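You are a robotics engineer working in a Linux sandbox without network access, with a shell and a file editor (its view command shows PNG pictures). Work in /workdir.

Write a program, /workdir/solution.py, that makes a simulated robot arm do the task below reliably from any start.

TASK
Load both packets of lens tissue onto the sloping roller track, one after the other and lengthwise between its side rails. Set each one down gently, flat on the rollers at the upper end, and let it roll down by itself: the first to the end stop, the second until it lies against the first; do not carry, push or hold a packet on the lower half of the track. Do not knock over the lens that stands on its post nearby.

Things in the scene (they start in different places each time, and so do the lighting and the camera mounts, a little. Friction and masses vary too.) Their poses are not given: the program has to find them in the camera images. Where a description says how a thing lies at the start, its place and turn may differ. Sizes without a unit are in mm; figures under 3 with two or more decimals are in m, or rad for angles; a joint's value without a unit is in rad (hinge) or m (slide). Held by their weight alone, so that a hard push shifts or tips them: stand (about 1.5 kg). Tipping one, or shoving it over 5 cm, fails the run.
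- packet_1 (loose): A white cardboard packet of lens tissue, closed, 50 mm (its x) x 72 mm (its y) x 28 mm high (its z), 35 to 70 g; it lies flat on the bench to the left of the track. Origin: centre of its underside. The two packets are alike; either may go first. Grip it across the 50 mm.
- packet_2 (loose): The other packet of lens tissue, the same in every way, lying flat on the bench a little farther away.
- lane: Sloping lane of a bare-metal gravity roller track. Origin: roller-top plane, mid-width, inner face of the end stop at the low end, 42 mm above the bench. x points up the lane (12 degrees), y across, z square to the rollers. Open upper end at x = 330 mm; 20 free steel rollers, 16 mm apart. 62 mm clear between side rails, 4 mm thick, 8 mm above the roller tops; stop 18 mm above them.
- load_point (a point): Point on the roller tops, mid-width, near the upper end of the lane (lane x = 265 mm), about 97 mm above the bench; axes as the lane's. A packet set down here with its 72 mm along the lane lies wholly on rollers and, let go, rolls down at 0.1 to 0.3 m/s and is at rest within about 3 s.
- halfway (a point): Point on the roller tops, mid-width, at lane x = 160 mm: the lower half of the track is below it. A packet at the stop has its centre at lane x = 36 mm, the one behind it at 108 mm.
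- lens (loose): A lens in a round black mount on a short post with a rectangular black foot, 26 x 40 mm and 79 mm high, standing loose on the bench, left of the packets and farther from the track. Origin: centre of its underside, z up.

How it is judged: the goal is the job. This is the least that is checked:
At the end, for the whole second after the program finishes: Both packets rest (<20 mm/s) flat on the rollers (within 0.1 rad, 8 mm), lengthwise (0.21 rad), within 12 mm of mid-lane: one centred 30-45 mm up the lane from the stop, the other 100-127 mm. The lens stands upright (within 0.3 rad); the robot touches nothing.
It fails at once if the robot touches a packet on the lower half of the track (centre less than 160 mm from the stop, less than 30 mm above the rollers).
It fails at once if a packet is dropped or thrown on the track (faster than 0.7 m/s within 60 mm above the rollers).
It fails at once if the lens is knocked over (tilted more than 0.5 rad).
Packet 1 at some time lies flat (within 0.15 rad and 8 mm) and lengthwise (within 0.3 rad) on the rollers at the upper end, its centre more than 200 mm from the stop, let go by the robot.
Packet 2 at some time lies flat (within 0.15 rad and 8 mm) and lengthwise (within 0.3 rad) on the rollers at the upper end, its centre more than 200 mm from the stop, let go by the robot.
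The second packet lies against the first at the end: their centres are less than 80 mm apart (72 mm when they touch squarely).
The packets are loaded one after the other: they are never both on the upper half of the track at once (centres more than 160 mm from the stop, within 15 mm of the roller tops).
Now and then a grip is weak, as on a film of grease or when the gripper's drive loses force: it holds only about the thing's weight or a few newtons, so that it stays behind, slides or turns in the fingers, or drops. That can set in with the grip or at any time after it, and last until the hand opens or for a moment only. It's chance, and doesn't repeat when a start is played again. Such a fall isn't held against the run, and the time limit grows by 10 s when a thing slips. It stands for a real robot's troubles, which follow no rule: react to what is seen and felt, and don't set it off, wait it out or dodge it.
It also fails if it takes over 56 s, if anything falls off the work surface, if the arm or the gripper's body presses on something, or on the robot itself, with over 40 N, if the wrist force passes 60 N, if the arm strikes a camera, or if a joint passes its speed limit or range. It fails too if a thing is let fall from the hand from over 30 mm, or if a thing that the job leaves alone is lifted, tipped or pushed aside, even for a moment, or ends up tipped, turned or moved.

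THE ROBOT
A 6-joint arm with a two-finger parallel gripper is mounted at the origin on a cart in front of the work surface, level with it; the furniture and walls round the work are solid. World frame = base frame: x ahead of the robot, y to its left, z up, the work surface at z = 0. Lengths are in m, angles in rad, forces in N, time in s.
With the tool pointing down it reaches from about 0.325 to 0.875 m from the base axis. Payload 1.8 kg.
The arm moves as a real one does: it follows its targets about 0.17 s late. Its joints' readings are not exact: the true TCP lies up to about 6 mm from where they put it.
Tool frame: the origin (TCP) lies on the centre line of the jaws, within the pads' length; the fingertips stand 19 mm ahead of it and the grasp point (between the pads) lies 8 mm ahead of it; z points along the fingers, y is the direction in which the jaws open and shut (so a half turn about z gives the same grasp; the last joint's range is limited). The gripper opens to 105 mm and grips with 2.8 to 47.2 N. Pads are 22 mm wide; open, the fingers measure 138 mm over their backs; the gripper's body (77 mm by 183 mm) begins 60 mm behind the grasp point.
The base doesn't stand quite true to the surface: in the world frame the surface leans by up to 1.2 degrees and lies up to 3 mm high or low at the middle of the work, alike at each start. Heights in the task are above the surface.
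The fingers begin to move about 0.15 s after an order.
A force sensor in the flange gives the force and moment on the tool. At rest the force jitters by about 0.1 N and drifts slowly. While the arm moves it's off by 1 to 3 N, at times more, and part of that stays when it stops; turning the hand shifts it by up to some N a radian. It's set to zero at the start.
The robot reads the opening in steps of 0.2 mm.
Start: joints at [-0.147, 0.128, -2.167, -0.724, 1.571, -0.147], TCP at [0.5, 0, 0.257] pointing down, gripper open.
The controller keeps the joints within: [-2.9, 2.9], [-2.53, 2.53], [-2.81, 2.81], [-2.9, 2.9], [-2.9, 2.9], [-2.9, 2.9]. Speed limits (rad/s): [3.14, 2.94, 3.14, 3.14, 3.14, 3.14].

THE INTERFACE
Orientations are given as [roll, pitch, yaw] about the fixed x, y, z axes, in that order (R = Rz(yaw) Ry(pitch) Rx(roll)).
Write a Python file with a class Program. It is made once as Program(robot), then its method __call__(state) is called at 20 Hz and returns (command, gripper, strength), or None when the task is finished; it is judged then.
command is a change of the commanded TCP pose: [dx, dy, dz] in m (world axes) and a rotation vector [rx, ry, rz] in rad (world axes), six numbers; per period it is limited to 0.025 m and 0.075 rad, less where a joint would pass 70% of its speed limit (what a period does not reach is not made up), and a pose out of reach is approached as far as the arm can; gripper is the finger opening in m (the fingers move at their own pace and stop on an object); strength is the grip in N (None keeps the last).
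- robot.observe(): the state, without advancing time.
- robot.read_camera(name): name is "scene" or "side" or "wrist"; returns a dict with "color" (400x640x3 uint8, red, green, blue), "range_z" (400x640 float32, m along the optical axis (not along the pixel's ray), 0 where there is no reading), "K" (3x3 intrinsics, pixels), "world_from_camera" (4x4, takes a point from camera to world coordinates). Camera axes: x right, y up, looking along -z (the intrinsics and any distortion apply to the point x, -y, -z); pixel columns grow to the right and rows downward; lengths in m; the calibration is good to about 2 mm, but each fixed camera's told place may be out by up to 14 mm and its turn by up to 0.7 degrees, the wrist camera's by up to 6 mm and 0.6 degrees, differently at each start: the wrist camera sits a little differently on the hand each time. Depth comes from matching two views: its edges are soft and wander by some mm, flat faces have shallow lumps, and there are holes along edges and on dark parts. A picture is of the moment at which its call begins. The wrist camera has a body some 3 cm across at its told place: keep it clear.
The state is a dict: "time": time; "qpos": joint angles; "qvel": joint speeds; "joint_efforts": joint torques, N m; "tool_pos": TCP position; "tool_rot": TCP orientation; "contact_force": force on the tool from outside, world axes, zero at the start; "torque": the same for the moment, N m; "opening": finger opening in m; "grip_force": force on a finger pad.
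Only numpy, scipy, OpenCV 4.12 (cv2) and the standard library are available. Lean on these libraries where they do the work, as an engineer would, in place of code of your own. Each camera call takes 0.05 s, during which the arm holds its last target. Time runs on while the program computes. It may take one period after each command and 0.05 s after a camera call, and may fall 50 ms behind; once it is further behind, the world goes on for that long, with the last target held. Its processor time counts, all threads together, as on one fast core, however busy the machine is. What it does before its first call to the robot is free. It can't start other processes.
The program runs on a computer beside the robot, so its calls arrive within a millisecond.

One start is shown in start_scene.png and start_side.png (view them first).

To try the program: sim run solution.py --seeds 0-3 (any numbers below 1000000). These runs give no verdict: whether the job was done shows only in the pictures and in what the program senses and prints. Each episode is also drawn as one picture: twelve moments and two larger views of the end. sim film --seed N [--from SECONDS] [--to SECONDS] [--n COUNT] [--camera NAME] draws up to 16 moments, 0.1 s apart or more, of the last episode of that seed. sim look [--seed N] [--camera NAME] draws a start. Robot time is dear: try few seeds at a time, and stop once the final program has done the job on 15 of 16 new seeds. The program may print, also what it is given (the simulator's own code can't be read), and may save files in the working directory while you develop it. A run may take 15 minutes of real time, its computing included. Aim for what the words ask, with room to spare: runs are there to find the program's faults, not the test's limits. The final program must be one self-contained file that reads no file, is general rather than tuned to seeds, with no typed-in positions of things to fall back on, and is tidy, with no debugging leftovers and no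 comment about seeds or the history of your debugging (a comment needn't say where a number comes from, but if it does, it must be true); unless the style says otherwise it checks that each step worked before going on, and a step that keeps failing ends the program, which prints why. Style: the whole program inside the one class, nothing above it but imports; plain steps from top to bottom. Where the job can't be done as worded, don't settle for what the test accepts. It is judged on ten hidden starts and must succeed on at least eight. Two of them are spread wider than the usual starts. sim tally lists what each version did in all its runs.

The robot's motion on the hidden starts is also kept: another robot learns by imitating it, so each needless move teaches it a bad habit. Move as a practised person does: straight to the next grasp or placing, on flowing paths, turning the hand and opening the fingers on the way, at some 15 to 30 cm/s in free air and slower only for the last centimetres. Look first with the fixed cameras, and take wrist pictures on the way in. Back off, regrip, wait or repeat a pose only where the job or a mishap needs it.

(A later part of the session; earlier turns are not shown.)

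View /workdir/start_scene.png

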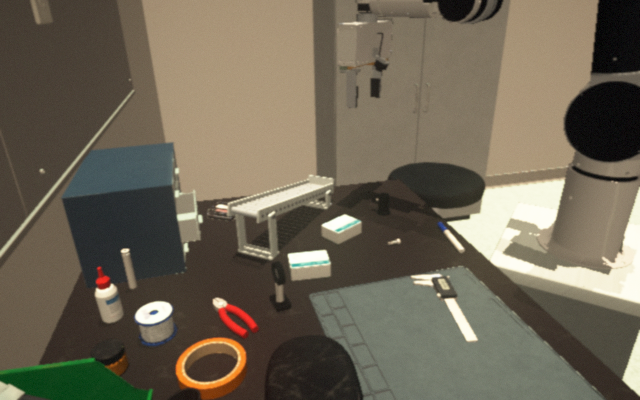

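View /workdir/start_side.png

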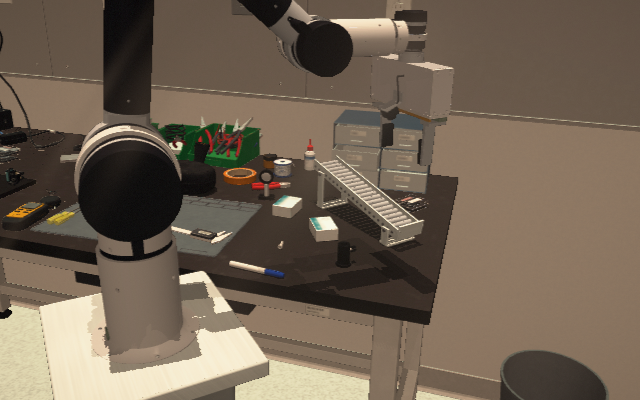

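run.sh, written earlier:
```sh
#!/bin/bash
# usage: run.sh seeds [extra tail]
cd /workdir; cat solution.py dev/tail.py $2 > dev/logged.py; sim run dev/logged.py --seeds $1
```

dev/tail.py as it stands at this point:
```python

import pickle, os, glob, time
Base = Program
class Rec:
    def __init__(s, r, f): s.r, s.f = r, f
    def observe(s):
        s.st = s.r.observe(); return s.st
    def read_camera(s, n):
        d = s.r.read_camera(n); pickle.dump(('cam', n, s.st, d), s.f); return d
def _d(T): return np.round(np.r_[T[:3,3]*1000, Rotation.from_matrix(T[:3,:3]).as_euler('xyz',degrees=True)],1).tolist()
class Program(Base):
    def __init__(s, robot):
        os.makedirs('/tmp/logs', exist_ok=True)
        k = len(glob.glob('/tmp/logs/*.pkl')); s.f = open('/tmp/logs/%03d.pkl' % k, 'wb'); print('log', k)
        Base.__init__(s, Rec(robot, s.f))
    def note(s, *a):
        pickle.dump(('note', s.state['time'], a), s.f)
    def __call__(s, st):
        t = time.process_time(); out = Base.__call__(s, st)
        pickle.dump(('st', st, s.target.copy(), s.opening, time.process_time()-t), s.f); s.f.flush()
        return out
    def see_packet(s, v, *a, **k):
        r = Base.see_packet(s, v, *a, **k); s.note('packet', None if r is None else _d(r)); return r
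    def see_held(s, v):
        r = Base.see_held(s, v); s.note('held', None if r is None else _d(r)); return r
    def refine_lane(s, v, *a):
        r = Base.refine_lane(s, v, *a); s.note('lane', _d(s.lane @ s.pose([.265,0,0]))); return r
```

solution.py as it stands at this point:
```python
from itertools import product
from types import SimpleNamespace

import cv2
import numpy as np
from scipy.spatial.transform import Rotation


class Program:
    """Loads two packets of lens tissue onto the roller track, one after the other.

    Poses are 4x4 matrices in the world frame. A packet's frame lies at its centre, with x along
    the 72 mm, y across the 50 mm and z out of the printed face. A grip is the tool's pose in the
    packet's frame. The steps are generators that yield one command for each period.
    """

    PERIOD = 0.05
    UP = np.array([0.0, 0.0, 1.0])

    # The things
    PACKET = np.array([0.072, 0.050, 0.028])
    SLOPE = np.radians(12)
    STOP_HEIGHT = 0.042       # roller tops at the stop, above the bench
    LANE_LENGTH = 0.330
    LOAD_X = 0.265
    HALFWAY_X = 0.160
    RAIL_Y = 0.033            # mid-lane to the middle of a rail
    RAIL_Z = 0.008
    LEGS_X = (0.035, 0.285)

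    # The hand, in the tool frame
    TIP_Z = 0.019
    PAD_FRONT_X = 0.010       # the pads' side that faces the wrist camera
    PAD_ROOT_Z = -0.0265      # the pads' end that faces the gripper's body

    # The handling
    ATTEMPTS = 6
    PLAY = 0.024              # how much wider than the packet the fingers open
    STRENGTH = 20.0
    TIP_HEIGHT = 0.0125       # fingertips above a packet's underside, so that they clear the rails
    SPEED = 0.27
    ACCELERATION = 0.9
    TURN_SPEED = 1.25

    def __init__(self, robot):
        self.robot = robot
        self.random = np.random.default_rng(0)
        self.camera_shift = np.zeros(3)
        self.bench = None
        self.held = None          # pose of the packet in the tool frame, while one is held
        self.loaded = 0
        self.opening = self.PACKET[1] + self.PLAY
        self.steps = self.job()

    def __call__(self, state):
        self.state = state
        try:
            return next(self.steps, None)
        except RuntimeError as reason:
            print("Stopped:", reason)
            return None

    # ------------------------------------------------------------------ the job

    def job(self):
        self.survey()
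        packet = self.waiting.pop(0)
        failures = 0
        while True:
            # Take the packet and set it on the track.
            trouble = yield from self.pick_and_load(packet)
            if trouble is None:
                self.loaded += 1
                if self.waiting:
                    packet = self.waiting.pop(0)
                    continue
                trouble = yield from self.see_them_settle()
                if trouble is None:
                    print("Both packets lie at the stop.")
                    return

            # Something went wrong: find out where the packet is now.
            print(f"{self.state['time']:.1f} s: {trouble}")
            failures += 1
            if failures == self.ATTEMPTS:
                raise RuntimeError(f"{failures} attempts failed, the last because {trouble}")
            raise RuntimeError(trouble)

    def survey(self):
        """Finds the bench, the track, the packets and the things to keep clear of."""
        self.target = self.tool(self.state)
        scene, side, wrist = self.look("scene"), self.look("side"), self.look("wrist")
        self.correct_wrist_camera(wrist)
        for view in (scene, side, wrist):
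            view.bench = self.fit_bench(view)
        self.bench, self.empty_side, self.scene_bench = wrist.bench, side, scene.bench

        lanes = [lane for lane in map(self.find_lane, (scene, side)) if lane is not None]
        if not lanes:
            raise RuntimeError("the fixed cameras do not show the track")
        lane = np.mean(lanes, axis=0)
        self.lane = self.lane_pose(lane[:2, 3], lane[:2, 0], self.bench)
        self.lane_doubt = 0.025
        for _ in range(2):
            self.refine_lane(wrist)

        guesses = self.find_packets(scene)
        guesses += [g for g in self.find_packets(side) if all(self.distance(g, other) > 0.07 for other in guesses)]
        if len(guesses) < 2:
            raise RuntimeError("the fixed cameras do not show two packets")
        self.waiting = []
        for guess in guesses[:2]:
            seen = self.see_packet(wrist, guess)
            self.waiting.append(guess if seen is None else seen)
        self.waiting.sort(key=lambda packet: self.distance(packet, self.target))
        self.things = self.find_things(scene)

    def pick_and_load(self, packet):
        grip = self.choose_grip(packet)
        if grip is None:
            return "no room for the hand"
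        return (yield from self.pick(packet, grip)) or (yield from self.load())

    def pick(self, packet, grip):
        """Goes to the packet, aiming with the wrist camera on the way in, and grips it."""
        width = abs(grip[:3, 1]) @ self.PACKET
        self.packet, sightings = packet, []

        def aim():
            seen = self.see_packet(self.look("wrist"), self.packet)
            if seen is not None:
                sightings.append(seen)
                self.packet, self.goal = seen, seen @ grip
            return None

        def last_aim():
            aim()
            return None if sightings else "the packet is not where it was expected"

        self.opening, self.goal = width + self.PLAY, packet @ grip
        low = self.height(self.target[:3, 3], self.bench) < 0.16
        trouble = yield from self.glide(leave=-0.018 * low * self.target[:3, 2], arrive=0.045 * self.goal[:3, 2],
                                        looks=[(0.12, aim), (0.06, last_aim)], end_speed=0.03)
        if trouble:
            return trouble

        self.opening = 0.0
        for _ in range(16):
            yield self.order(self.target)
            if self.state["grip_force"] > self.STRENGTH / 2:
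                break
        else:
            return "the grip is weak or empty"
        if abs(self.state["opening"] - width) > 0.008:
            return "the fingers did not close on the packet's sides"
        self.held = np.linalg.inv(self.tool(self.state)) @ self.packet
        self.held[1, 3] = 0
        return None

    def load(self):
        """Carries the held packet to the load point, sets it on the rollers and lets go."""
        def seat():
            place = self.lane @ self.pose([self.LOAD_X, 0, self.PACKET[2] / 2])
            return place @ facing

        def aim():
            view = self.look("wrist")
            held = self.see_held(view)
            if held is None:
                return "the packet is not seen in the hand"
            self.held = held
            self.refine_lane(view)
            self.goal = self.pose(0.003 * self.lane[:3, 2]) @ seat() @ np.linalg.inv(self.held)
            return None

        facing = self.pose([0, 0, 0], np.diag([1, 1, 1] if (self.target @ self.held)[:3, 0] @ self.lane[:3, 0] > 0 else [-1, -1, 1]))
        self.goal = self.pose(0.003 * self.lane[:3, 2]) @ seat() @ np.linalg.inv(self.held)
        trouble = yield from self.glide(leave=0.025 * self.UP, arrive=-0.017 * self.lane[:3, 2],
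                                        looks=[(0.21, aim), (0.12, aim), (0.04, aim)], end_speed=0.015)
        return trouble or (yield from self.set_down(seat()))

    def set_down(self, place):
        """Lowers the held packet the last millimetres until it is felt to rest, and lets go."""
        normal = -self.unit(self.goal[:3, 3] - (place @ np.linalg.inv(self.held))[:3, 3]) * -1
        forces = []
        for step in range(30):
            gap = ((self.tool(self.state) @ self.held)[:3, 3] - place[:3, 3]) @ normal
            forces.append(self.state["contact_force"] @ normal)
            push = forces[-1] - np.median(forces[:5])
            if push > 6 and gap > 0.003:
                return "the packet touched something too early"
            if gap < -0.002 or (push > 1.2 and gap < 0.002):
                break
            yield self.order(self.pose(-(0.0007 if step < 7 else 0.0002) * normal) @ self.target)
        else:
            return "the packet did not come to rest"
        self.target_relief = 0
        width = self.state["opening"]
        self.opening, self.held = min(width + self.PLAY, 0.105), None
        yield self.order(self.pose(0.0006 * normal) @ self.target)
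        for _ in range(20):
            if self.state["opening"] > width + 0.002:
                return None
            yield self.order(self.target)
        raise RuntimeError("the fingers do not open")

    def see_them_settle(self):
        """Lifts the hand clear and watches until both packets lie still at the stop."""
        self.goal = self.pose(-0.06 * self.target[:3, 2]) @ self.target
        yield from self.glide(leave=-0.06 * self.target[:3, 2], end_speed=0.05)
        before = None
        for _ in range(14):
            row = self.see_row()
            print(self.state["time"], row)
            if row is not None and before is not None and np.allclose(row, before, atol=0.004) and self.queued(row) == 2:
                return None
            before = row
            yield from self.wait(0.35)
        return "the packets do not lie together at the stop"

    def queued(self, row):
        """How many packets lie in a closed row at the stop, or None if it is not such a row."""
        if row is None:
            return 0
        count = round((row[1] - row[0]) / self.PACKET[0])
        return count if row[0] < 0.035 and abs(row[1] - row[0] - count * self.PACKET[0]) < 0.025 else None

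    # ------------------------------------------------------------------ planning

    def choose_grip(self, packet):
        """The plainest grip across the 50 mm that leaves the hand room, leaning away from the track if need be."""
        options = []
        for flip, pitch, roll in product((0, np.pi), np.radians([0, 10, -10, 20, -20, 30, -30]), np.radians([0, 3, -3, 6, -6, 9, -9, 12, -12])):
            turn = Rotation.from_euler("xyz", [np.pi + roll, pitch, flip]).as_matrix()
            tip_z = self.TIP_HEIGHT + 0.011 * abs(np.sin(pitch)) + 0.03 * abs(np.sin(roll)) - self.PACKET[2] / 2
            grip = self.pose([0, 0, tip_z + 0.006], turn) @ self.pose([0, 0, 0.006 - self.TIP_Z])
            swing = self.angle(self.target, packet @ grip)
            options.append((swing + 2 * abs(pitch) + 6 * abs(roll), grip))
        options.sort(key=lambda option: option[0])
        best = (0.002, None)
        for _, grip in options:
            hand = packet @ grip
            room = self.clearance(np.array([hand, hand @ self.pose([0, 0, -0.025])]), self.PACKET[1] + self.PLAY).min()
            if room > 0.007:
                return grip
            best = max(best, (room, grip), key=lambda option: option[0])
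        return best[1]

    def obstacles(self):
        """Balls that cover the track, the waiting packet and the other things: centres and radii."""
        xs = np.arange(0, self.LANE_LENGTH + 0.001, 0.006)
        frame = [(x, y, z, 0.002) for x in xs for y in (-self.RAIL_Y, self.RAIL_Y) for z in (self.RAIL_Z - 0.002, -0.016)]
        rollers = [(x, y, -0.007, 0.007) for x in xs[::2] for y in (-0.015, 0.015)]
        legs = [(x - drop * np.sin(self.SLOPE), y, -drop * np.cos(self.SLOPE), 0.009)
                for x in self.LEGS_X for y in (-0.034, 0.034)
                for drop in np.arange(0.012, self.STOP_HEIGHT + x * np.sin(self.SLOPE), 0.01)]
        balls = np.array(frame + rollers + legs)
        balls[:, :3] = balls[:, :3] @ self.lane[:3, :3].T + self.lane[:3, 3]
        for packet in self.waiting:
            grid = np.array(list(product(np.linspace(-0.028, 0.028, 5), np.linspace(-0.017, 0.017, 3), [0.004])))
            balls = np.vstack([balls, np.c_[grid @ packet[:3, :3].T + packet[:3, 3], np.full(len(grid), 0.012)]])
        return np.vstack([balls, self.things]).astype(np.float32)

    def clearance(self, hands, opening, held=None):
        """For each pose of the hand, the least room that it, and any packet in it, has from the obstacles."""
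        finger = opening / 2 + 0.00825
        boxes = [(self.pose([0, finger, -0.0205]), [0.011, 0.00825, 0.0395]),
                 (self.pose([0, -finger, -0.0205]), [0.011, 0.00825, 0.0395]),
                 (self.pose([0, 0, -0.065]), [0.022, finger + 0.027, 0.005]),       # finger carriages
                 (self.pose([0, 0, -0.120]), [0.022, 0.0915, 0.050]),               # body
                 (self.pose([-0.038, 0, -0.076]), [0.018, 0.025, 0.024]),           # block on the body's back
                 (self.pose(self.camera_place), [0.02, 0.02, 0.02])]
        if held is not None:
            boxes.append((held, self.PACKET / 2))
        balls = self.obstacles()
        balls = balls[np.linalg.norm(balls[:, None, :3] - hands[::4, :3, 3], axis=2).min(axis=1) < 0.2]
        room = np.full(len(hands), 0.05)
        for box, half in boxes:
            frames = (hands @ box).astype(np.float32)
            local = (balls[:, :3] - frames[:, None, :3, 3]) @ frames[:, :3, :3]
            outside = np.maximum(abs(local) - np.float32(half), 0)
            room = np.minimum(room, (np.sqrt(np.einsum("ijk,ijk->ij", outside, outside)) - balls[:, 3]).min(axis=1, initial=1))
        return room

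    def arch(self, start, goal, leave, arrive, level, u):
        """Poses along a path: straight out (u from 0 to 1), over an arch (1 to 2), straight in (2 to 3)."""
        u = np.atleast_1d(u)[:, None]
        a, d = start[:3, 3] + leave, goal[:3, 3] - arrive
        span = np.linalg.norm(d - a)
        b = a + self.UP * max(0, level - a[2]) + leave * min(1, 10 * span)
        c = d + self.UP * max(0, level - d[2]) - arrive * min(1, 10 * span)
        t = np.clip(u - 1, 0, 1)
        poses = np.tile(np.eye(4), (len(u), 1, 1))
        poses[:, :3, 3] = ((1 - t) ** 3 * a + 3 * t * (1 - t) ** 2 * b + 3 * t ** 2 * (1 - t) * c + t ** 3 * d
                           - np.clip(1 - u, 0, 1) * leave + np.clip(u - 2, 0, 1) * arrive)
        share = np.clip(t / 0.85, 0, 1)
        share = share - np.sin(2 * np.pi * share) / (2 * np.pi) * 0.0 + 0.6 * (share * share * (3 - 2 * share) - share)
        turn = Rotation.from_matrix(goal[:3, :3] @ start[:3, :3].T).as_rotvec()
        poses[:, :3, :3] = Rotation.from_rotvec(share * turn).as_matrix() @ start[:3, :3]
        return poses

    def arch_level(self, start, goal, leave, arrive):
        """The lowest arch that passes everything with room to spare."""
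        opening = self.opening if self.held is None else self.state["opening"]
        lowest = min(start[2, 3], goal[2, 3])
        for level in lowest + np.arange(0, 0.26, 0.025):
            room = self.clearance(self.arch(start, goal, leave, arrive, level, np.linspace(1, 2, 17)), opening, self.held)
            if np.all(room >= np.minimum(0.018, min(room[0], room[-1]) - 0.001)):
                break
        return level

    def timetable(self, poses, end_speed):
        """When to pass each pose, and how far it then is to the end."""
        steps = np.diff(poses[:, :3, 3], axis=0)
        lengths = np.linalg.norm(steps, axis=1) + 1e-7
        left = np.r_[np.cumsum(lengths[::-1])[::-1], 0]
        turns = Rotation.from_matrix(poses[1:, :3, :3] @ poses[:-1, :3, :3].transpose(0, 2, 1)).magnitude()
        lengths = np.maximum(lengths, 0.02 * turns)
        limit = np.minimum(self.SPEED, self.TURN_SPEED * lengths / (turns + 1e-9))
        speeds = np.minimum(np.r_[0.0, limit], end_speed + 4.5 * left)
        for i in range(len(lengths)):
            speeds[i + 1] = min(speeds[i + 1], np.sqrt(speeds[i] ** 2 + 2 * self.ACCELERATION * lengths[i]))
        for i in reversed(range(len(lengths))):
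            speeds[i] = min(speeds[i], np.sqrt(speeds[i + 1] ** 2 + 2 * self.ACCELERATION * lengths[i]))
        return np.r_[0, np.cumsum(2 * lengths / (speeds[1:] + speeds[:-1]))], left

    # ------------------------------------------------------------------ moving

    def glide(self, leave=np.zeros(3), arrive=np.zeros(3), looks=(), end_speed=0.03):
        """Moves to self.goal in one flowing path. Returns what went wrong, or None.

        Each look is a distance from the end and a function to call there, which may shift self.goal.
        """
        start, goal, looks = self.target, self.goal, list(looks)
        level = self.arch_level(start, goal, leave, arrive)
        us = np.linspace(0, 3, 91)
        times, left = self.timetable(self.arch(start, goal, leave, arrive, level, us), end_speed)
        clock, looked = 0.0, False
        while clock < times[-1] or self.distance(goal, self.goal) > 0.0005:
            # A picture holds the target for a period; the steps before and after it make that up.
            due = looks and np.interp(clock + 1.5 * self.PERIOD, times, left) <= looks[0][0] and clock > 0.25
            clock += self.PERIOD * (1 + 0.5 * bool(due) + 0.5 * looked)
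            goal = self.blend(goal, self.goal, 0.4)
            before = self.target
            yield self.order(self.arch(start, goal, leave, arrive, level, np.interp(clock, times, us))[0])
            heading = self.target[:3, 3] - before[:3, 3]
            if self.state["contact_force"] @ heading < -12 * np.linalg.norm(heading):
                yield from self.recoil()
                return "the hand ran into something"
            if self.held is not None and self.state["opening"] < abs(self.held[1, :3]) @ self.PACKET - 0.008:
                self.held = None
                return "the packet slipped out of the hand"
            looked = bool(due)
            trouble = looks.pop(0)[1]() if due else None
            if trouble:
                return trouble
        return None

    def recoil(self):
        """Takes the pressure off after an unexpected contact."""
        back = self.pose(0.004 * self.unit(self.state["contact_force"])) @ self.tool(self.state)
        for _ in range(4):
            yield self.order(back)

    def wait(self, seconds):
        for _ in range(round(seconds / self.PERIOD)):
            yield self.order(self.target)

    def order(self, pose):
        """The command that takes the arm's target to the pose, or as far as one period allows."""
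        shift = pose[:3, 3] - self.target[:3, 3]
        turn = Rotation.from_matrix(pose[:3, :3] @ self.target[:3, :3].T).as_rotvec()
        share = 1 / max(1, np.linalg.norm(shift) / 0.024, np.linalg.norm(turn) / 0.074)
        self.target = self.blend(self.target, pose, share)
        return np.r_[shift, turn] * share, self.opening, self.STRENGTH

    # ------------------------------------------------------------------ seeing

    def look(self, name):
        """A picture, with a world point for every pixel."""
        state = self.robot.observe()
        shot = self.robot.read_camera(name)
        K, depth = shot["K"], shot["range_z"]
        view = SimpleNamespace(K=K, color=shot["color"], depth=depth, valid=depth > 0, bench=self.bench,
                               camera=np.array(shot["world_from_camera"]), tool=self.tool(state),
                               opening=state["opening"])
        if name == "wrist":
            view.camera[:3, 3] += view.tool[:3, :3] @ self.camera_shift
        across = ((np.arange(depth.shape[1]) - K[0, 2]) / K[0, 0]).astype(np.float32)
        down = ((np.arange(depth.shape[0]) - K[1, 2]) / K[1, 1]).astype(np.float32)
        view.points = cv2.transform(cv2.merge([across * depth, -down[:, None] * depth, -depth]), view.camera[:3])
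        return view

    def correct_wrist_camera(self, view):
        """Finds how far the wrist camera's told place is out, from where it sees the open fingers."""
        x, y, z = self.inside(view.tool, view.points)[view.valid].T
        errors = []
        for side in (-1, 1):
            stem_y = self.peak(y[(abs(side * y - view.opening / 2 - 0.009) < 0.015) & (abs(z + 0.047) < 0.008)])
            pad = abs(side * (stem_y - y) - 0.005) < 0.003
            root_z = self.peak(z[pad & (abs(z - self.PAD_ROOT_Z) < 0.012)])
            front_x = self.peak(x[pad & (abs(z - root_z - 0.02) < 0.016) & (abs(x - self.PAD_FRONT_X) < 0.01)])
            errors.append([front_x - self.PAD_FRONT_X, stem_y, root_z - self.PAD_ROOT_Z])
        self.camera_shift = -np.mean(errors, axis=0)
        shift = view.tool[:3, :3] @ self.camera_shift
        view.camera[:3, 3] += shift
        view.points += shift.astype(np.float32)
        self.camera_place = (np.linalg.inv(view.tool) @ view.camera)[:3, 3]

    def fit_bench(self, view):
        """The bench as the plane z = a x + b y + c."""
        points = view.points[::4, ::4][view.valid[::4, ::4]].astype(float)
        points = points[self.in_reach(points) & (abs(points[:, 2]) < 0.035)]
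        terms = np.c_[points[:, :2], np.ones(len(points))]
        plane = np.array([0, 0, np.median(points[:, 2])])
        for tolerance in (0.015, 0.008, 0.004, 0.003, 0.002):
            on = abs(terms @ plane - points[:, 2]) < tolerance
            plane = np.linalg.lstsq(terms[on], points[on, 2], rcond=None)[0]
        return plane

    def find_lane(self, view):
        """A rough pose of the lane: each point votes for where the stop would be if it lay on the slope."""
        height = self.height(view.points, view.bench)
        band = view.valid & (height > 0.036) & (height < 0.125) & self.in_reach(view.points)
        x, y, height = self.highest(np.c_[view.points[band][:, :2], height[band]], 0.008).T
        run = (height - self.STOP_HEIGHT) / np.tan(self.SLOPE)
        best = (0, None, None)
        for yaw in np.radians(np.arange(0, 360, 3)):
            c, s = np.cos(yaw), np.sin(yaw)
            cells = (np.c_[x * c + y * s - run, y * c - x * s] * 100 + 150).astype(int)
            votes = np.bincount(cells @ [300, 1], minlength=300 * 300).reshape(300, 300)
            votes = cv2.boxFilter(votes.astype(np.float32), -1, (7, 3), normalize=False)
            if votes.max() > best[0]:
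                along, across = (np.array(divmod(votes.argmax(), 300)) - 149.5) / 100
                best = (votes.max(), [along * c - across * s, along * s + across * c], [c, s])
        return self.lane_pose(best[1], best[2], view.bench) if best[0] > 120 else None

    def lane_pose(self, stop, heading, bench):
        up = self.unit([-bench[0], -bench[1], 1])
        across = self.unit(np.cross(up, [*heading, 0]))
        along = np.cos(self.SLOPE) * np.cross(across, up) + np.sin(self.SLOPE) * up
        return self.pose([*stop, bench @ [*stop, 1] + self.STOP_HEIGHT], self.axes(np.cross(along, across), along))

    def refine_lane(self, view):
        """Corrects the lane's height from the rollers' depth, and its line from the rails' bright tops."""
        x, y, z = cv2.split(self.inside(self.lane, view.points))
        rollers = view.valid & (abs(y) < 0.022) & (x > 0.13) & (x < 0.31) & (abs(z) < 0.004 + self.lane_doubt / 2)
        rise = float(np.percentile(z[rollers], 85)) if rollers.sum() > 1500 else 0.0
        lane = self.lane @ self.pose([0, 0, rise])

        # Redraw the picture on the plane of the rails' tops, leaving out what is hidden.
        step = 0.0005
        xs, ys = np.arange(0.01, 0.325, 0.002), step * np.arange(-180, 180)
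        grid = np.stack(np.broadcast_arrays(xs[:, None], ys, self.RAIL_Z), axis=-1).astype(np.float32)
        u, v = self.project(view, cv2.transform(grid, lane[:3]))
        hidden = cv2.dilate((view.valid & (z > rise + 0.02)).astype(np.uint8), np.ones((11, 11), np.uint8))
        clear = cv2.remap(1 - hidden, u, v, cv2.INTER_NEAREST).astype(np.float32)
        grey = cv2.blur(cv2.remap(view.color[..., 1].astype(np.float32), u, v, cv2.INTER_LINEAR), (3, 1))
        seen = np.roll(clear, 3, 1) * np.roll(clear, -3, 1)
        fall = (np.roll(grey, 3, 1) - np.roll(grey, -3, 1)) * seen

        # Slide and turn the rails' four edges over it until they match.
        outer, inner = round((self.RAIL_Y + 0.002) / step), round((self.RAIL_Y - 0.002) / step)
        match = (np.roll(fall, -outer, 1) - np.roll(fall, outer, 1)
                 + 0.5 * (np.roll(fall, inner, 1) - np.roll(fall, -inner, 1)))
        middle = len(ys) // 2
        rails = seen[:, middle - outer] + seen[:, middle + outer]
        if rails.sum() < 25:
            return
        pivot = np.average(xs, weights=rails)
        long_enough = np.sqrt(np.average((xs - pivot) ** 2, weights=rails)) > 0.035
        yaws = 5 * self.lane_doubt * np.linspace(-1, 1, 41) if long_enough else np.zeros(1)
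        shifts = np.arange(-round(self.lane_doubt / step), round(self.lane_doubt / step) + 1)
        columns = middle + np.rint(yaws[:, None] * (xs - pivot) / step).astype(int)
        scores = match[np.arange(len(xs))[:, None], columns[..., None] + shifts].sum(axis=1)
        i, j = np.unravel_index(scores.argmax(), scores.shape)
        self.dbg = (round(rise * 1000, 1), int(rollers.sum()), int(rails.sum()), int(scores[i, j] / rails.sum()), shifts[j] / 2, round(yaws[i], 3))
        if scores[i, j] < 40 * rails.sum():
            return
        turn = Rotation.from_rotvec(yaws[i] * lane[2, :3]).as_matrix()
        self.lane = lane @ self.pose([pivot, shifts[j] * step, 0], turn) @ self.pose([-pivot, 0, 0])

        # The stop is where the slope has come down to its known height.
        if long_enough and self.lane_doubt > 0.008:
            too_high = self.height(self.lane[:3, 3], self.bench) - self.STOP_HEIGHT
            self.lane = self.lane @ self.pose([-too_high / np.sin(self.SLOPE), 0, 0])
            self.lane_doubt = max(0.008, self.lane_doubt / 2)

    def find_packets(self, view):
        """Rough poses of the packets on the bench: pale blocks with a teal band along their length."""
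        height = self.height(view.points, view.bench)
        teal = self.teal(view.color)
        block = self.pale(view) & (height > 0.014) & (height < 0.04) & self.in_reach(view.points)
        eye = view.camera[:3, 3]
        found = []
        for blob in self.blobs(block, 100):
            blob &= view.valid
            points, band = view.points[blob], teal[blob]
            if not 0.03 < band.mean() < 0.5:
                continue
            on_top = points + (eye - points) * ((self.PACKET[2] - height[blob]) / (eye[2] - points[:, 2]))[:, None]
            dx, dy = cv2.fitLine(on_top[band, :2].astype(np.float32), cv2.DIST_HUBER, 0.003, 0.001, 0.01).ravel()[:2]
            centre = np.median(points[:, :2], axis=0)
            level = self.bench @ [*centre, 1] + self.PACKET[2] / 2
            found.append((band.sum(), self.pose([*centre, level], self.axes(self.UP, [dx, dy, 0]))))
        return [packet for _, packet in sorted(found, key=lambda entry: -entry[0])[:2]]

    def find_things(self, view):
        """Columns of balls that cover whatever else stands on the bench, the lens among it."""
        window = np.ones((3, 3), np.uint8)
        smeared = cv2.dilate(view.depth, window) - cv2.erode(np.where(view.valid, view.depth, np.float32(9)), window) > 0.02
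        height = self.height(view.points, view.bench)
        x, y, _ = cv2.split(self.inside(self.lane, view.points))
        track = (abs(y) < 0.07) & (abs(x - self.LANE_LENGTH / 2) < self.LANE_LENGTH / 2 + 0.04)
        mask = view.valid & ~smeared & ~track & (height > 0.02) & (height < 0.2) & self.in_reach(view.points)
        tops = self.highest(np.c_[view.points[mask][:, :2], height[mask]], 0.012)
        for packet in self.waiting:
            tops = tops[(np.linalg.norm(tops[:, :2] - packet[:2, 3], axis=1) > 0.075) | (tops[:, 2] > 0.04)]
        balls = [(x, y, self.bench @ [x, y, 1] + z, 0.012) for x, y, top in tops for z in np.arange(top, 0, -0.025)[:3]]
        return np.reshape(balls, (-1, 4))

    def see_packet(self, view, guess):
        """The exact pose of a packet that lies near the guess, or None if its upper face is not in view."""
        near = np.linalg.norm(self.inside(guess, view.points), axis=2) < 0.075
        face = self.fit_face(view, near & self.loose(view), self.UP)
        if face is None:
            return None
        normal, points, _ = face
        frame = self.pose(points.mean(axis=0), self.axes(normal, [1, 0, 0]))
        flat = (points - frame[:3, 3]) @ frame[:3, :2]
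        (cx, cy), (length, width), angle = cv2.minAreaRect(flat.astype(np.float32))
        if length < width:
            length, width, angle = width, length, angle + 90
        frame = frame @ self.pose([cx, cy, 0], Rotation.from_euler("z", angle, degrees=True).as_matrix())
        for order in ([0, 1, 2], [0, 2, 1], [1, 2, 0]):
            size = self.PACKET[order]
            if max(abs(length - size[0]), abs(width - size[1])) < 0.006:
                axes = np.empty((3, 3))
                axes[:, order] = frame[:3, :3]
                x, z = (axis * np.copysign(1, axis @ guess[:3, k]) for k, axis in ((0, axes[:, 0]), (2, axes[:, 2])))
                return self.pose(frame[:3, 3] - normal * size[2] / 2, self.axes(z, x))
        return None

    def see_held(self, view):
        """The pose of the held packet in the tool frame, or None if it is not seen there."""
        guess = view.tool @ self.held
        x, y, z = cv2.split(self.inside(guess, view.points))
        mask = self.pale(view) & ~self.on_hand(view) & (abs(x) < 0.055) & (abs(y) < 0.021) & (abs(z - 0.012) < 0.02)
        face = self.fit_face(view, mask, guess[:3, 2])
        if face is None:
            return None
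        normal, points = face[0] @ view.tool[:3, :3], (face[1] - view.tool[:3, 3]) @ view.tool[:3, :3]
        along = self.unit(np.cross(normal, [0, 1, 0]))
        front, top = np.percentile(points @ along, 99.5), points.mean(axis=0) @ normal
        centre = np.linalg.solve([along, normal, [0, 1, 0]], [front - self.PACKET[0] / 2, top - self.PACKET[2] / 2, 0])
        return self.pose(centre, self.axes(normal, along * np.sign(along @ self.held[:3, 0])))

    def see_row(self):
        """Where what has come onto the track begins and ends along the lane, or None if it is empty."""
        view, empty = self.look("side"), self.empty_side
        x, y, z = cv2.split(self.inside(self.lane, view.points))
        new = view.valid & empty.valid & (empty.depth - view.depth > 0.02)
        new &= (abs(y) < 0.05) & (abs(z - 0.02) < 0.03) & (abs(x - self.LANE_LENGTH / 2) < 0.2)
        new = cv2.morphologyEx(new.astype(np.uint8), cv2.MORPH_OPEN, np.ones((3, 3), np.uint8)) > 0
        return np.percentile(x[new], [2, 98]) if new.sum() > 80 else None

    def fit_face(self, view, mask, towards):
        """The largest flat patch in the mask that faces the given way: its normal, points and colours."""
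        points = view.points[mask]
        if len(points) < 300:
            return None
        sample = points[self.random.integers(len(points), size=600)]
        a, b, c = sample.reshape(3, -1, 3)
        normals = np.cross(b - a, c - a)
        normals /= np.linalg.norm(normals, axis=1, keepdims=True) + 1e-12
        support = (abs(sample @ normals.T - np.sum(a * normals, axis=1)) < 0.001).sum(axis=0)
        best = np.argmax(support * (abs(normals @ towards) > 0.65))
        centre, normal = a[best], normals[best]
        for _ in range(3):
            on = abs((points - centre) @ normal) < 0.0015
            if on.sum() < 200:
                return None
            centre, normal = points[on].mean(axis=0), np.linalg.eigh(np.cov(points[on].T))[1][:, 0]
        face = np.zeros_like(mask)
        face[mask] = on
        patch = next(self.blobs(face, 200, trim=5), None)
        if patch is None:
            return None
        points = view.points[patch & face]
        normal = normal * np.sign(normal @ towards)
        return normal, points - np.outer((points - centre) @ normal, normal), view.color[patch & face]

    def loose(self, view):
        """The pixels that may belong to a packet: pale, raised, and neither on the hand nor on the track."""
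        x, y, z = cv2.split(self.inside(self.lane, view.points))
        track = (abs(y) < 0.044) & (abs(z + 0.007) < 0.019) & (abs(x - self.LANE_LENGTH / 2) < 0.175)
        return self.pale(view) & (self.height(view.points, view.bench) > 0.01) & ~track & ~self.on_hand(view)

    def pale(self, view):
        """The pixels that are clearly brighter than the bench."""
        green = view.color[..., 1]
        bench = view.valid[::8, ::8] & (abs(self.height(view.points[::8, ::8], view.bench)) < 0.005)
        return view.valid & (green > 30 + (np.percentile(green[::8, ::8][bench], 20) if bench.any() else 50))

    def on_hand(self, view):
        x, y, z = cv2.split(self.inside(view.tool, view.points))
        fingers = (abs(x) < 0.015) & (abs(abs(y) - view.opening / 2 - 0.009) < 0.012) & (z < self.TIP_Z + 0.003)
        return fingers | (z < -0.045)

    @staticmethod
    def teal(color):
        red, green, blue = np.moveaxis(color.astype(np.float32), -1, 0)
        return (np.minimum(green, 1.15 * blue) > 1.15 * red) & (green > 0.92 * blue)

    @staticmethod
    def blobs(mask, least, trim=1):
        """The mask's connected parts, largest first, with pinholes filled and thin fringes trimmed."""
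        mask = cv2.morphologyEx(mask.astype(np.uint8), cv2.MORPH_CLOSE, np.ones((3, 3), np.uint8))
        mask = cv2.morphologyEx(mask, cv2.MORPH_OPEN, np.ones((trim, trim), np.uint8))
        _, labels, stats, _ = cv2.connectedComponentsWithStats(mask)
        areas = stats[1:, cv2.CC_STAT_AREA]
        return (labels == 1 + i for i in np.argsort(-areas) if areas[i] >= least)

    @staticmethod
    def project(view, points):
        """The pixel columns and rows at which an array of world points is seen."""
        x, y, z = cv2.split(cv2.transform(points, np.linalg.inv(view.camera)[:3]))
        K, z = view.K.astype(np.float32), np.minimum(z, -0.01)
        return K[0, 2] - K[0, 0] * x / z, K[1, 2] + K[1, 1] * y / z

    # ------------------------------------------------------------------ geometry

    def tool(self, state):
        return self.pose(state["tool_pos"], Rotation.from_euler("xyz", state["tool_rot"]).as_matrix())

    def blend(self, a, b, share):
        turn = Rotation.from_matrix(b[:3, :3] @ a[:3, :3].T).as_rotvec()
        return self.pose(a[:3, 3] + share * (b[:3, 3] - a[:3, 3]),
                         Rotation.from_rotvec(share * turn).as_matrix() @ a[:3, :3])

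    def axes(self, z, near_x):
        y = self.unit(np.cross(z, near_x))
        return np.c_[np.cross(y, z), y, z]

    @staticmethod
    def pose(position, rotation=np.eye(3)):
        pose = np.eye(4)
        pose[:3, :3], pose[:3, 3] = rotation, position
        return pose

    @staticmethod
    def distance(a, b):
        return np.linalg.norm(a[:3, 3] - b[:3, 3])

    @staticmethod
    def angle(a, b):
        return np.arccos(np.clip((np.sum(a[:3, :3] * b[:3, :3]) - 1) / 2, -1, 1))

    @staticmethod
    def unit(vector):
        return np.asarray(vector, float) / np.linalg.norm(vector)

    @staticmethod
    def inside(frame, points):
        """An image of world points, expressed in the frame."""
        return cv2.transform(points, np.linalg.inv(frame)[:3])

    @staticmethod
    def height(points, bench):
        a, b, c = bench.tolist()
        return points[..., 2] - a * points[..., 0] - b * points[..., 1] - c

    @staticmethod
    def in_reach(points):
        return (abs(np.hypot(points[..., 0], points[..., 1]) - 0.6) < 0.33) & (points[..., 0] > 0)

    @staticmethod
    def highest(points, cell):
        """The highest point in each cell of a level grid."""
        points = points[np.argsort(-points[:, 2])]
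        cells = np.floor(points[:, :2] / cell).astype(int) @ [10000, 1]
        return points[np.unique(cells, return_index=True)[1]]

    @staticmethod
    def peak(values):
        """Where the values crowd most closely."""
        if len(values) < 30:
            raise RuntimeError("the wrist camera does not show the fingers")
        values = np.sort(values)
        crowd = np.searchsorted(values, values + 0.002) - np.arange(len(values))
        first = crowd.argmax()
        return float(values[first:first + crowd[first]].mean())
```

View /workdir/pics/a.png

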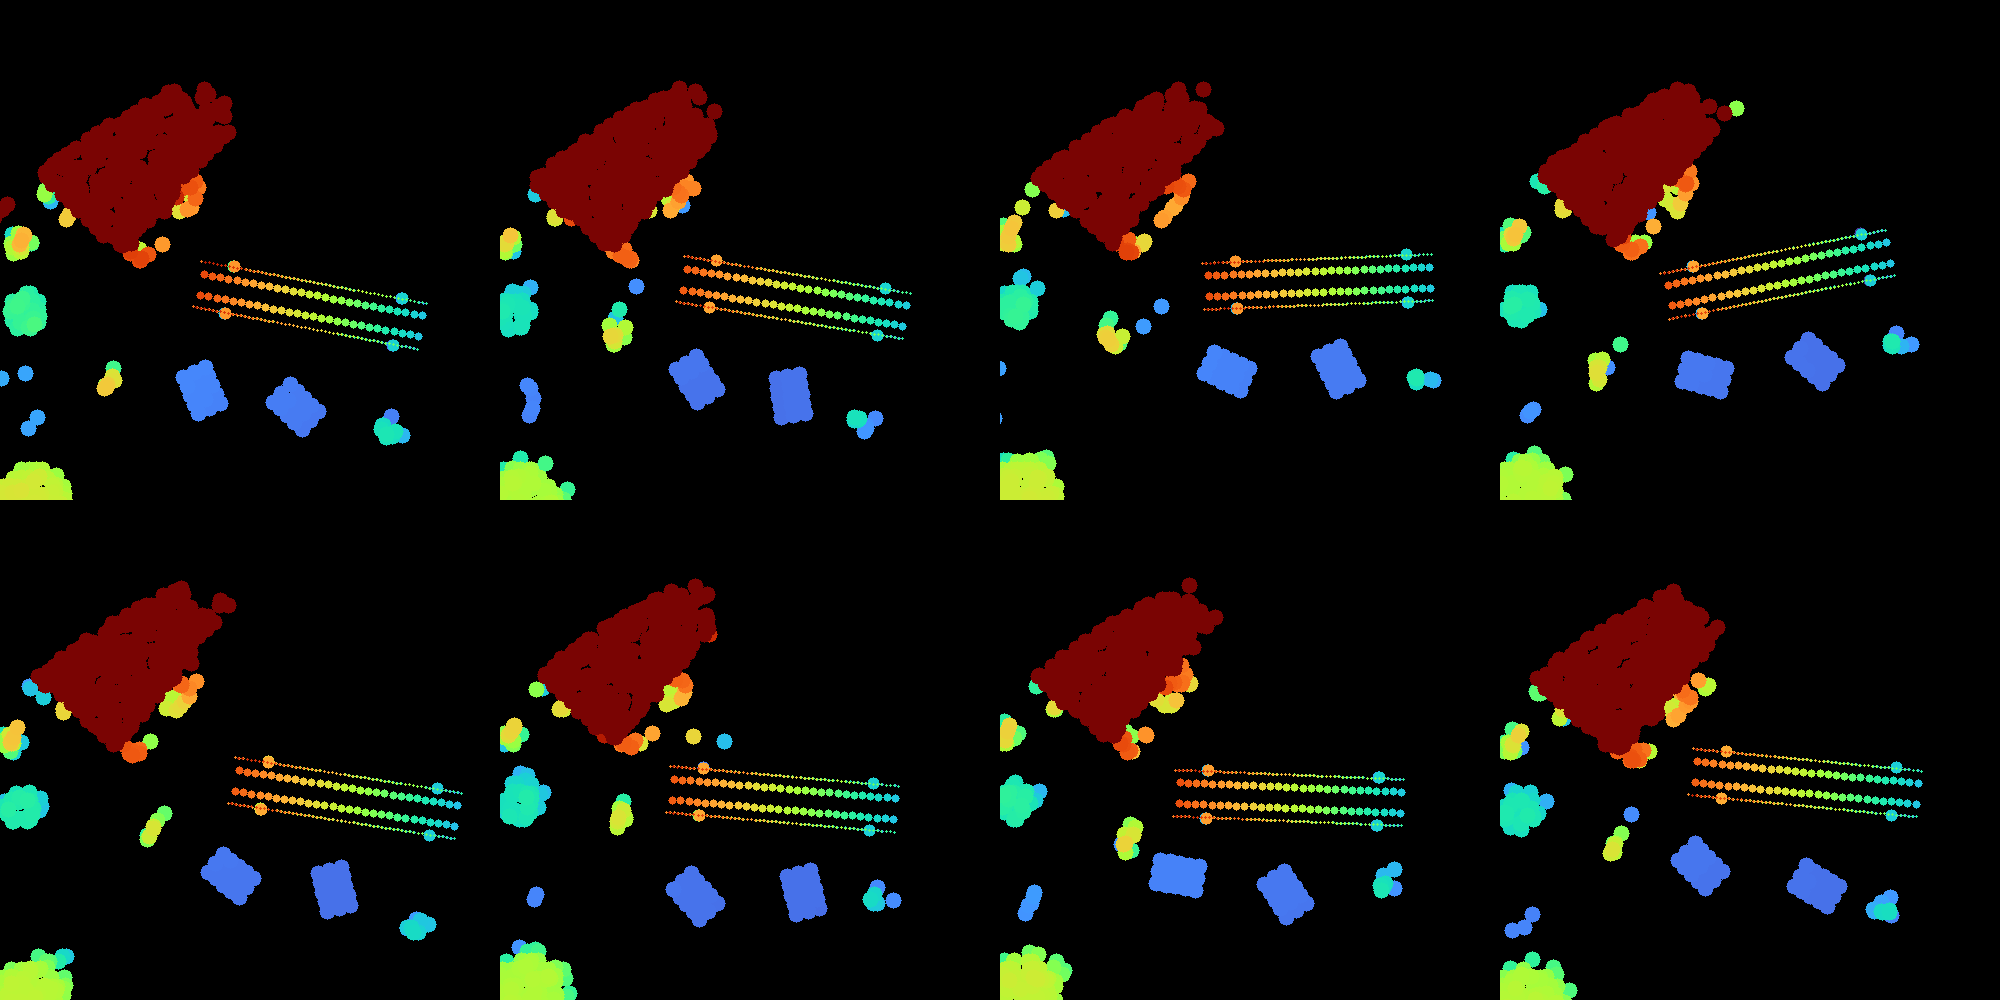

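```bash
cd /workdir; python3 - <<'E'
s=open('solution.py').read()
s=s.replace('''            seen = self.see_packet(self.look("wrist"), self.packet)
''','''            view = self.look("wrist")
            self.refine_waiting(view)
            seen = self.see_packet(view, self.packet)
''')
s=s.replace('''        self.waiting = []
        for guess in guesses[:2]:
            seen = self.see_packet(wrist, guess)
            self.waiting.append(guess if seen is None else seen)
        self.waiting.sort(key=lambda packet: self.distance(packet, self.target))
''','''        self.waiting = sorted(guesses[:2], key=lambda packet: self.distance(packet, self.target))
        self.refine_waiting(wrist)
''')
s=s.replace('''            self.refine_lane(view)
            self.goal''','''            self.refine_lane(view)
            self.refine_waiting(view)
            self.goal''')
s=s.replace('''    def see_packet(self''','''    def refine_waiting(self, view):
        for index, guess in enumerate(self.waiting):
            seen = self.see_packet(view, guess)
            if seen is not None:
                self.waiting[index] = seen

    def see_packet(self''')
open('solution.py','w').write(s)
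s=open('dev/tail.py').read()
s=s.replace("_d(s.lane @ s.pose([.265,0,0])))","_d(s.lane @ s.pose([.265,0,0])), getattr(s,'dbg',None))")
s=s.replace("""k = len(glob.glob('/tmp/logs/*.pkl')); s.f = open('/tmp/logs/%03d.pkl' % k, 'wb'); print('log', k)""","""k = 0
        while True:
            try: s.f = open('/tmp/logs/%03d.pkl' % k, 'xb'); break
            except FileExistsError: k += 1
        print('log', k)""")
s+='''    def choose_grip(s, *a, **k):
        r = Base.choose_grip(s, *a, **k); s.note('GRIP', None if r is None else _d(r)); return r
'''
open('dev/tail.py','w').write(s)
E
dev/run.sh 3-6
```

```text
seed 3: ran (12.6 s, 0.1 s of it while the program computed)
  peaks (forces smoothed over 0.04 s; joint_speed as a share of its limit): {'wrist_N': 5.33, 'joint_speed': 0.41}
  printed:
    log 5
    9.25 [-0.0018923   0.17282779]
    9.65 [-0.00171818  0.15339338]
    10.05 [-0.0036586   0.14501177]
    10.45 [-0.00359891  0.16000224]
    10.85 [-0.00313067  0.14181493]
    11.25 [-0.00432197  0.14543129]
    Both packets lie at the stop.
seed 4: ran (16.16 s, 0.11 s of it while the program computed)
  peaks (forces smoothed over 0.04 s; joint_speed as a share of its limit): {'wrist_N': 6.87, 'joint_speed': 0.44}
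  printed:
    log 4
    9.2583 [-0.00086608  0.17593536]
    9.6583 [-0.00189703  0.15533359]
    10.0583 [-0.00318095  0.14677436]
    10.4583 [-0.00217146  0.1673094 ]
    10.8583 [-0.00118719  0.15706306]
    11.2583 [-0.0035257   0.14930069]
    11.6583 [-0.00164431  0.13951294]
    12.0583 [-0.00184177  0.16423311]
    12.4583 [-0.00392622  0.17022867]
    12.8583 [-0.00174841  0.1387032 ]
    13.2583 [-0.00274773  0.15046621]
    13.6583 [-0.00317894  0.15667707]
    14.0583 [-0.00297886  0.14474389]
    14.4583 [-0.0023602   0.15819084]
    14.9 s: the packets do not lie together at the stop
    Stopped: the packets do not lie together at the stop
seed 5: ran (12.81 s, 0.11 s of it while the program computed)
  peaks (forces smoothed over 0.04 s; joint_speed as a share of its limit): {'wrist_N': 24.36, 'joint_speed': 0.54}
  printed:
    log 3
    10.2583 [-0.00241989  0.18892197]
    10.6583 [-0.00210185  0.15465863]
    11.0583 [-0.00235014  0.14620896]
    11.4583 [-0.00305828  0.1486613 ]
    Both packets lie at the stop.
seed 6: ran (11.92 s, 0.12 s of it while the program computed)
  peaks (forces smoothed over 0.04 s; joint_speed as a share of its limit): {'wrist_N': 6.57, 'joint_speed': 0.45}
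  printed:
    log 2
    9.3667 [0.00658434 0.20573847]
    9.7667 [0.00571552 0.16839515]
    10.1667 [0.0057415  0.15044826]
    10.5667 [0.00368411 0.15284375]
    Both packets lie at the stop.
seed 3 drawn, picture: /workdir/pics/film_14_3.png
seed 4 drawn, picture: /workdir/pics/film_14_4.png
seed 5 drawn, picture: /workdir/pics/film_14_5.png
seed 6 drawn, picture: /workdir/pics/film_14_6.png
4 run
```

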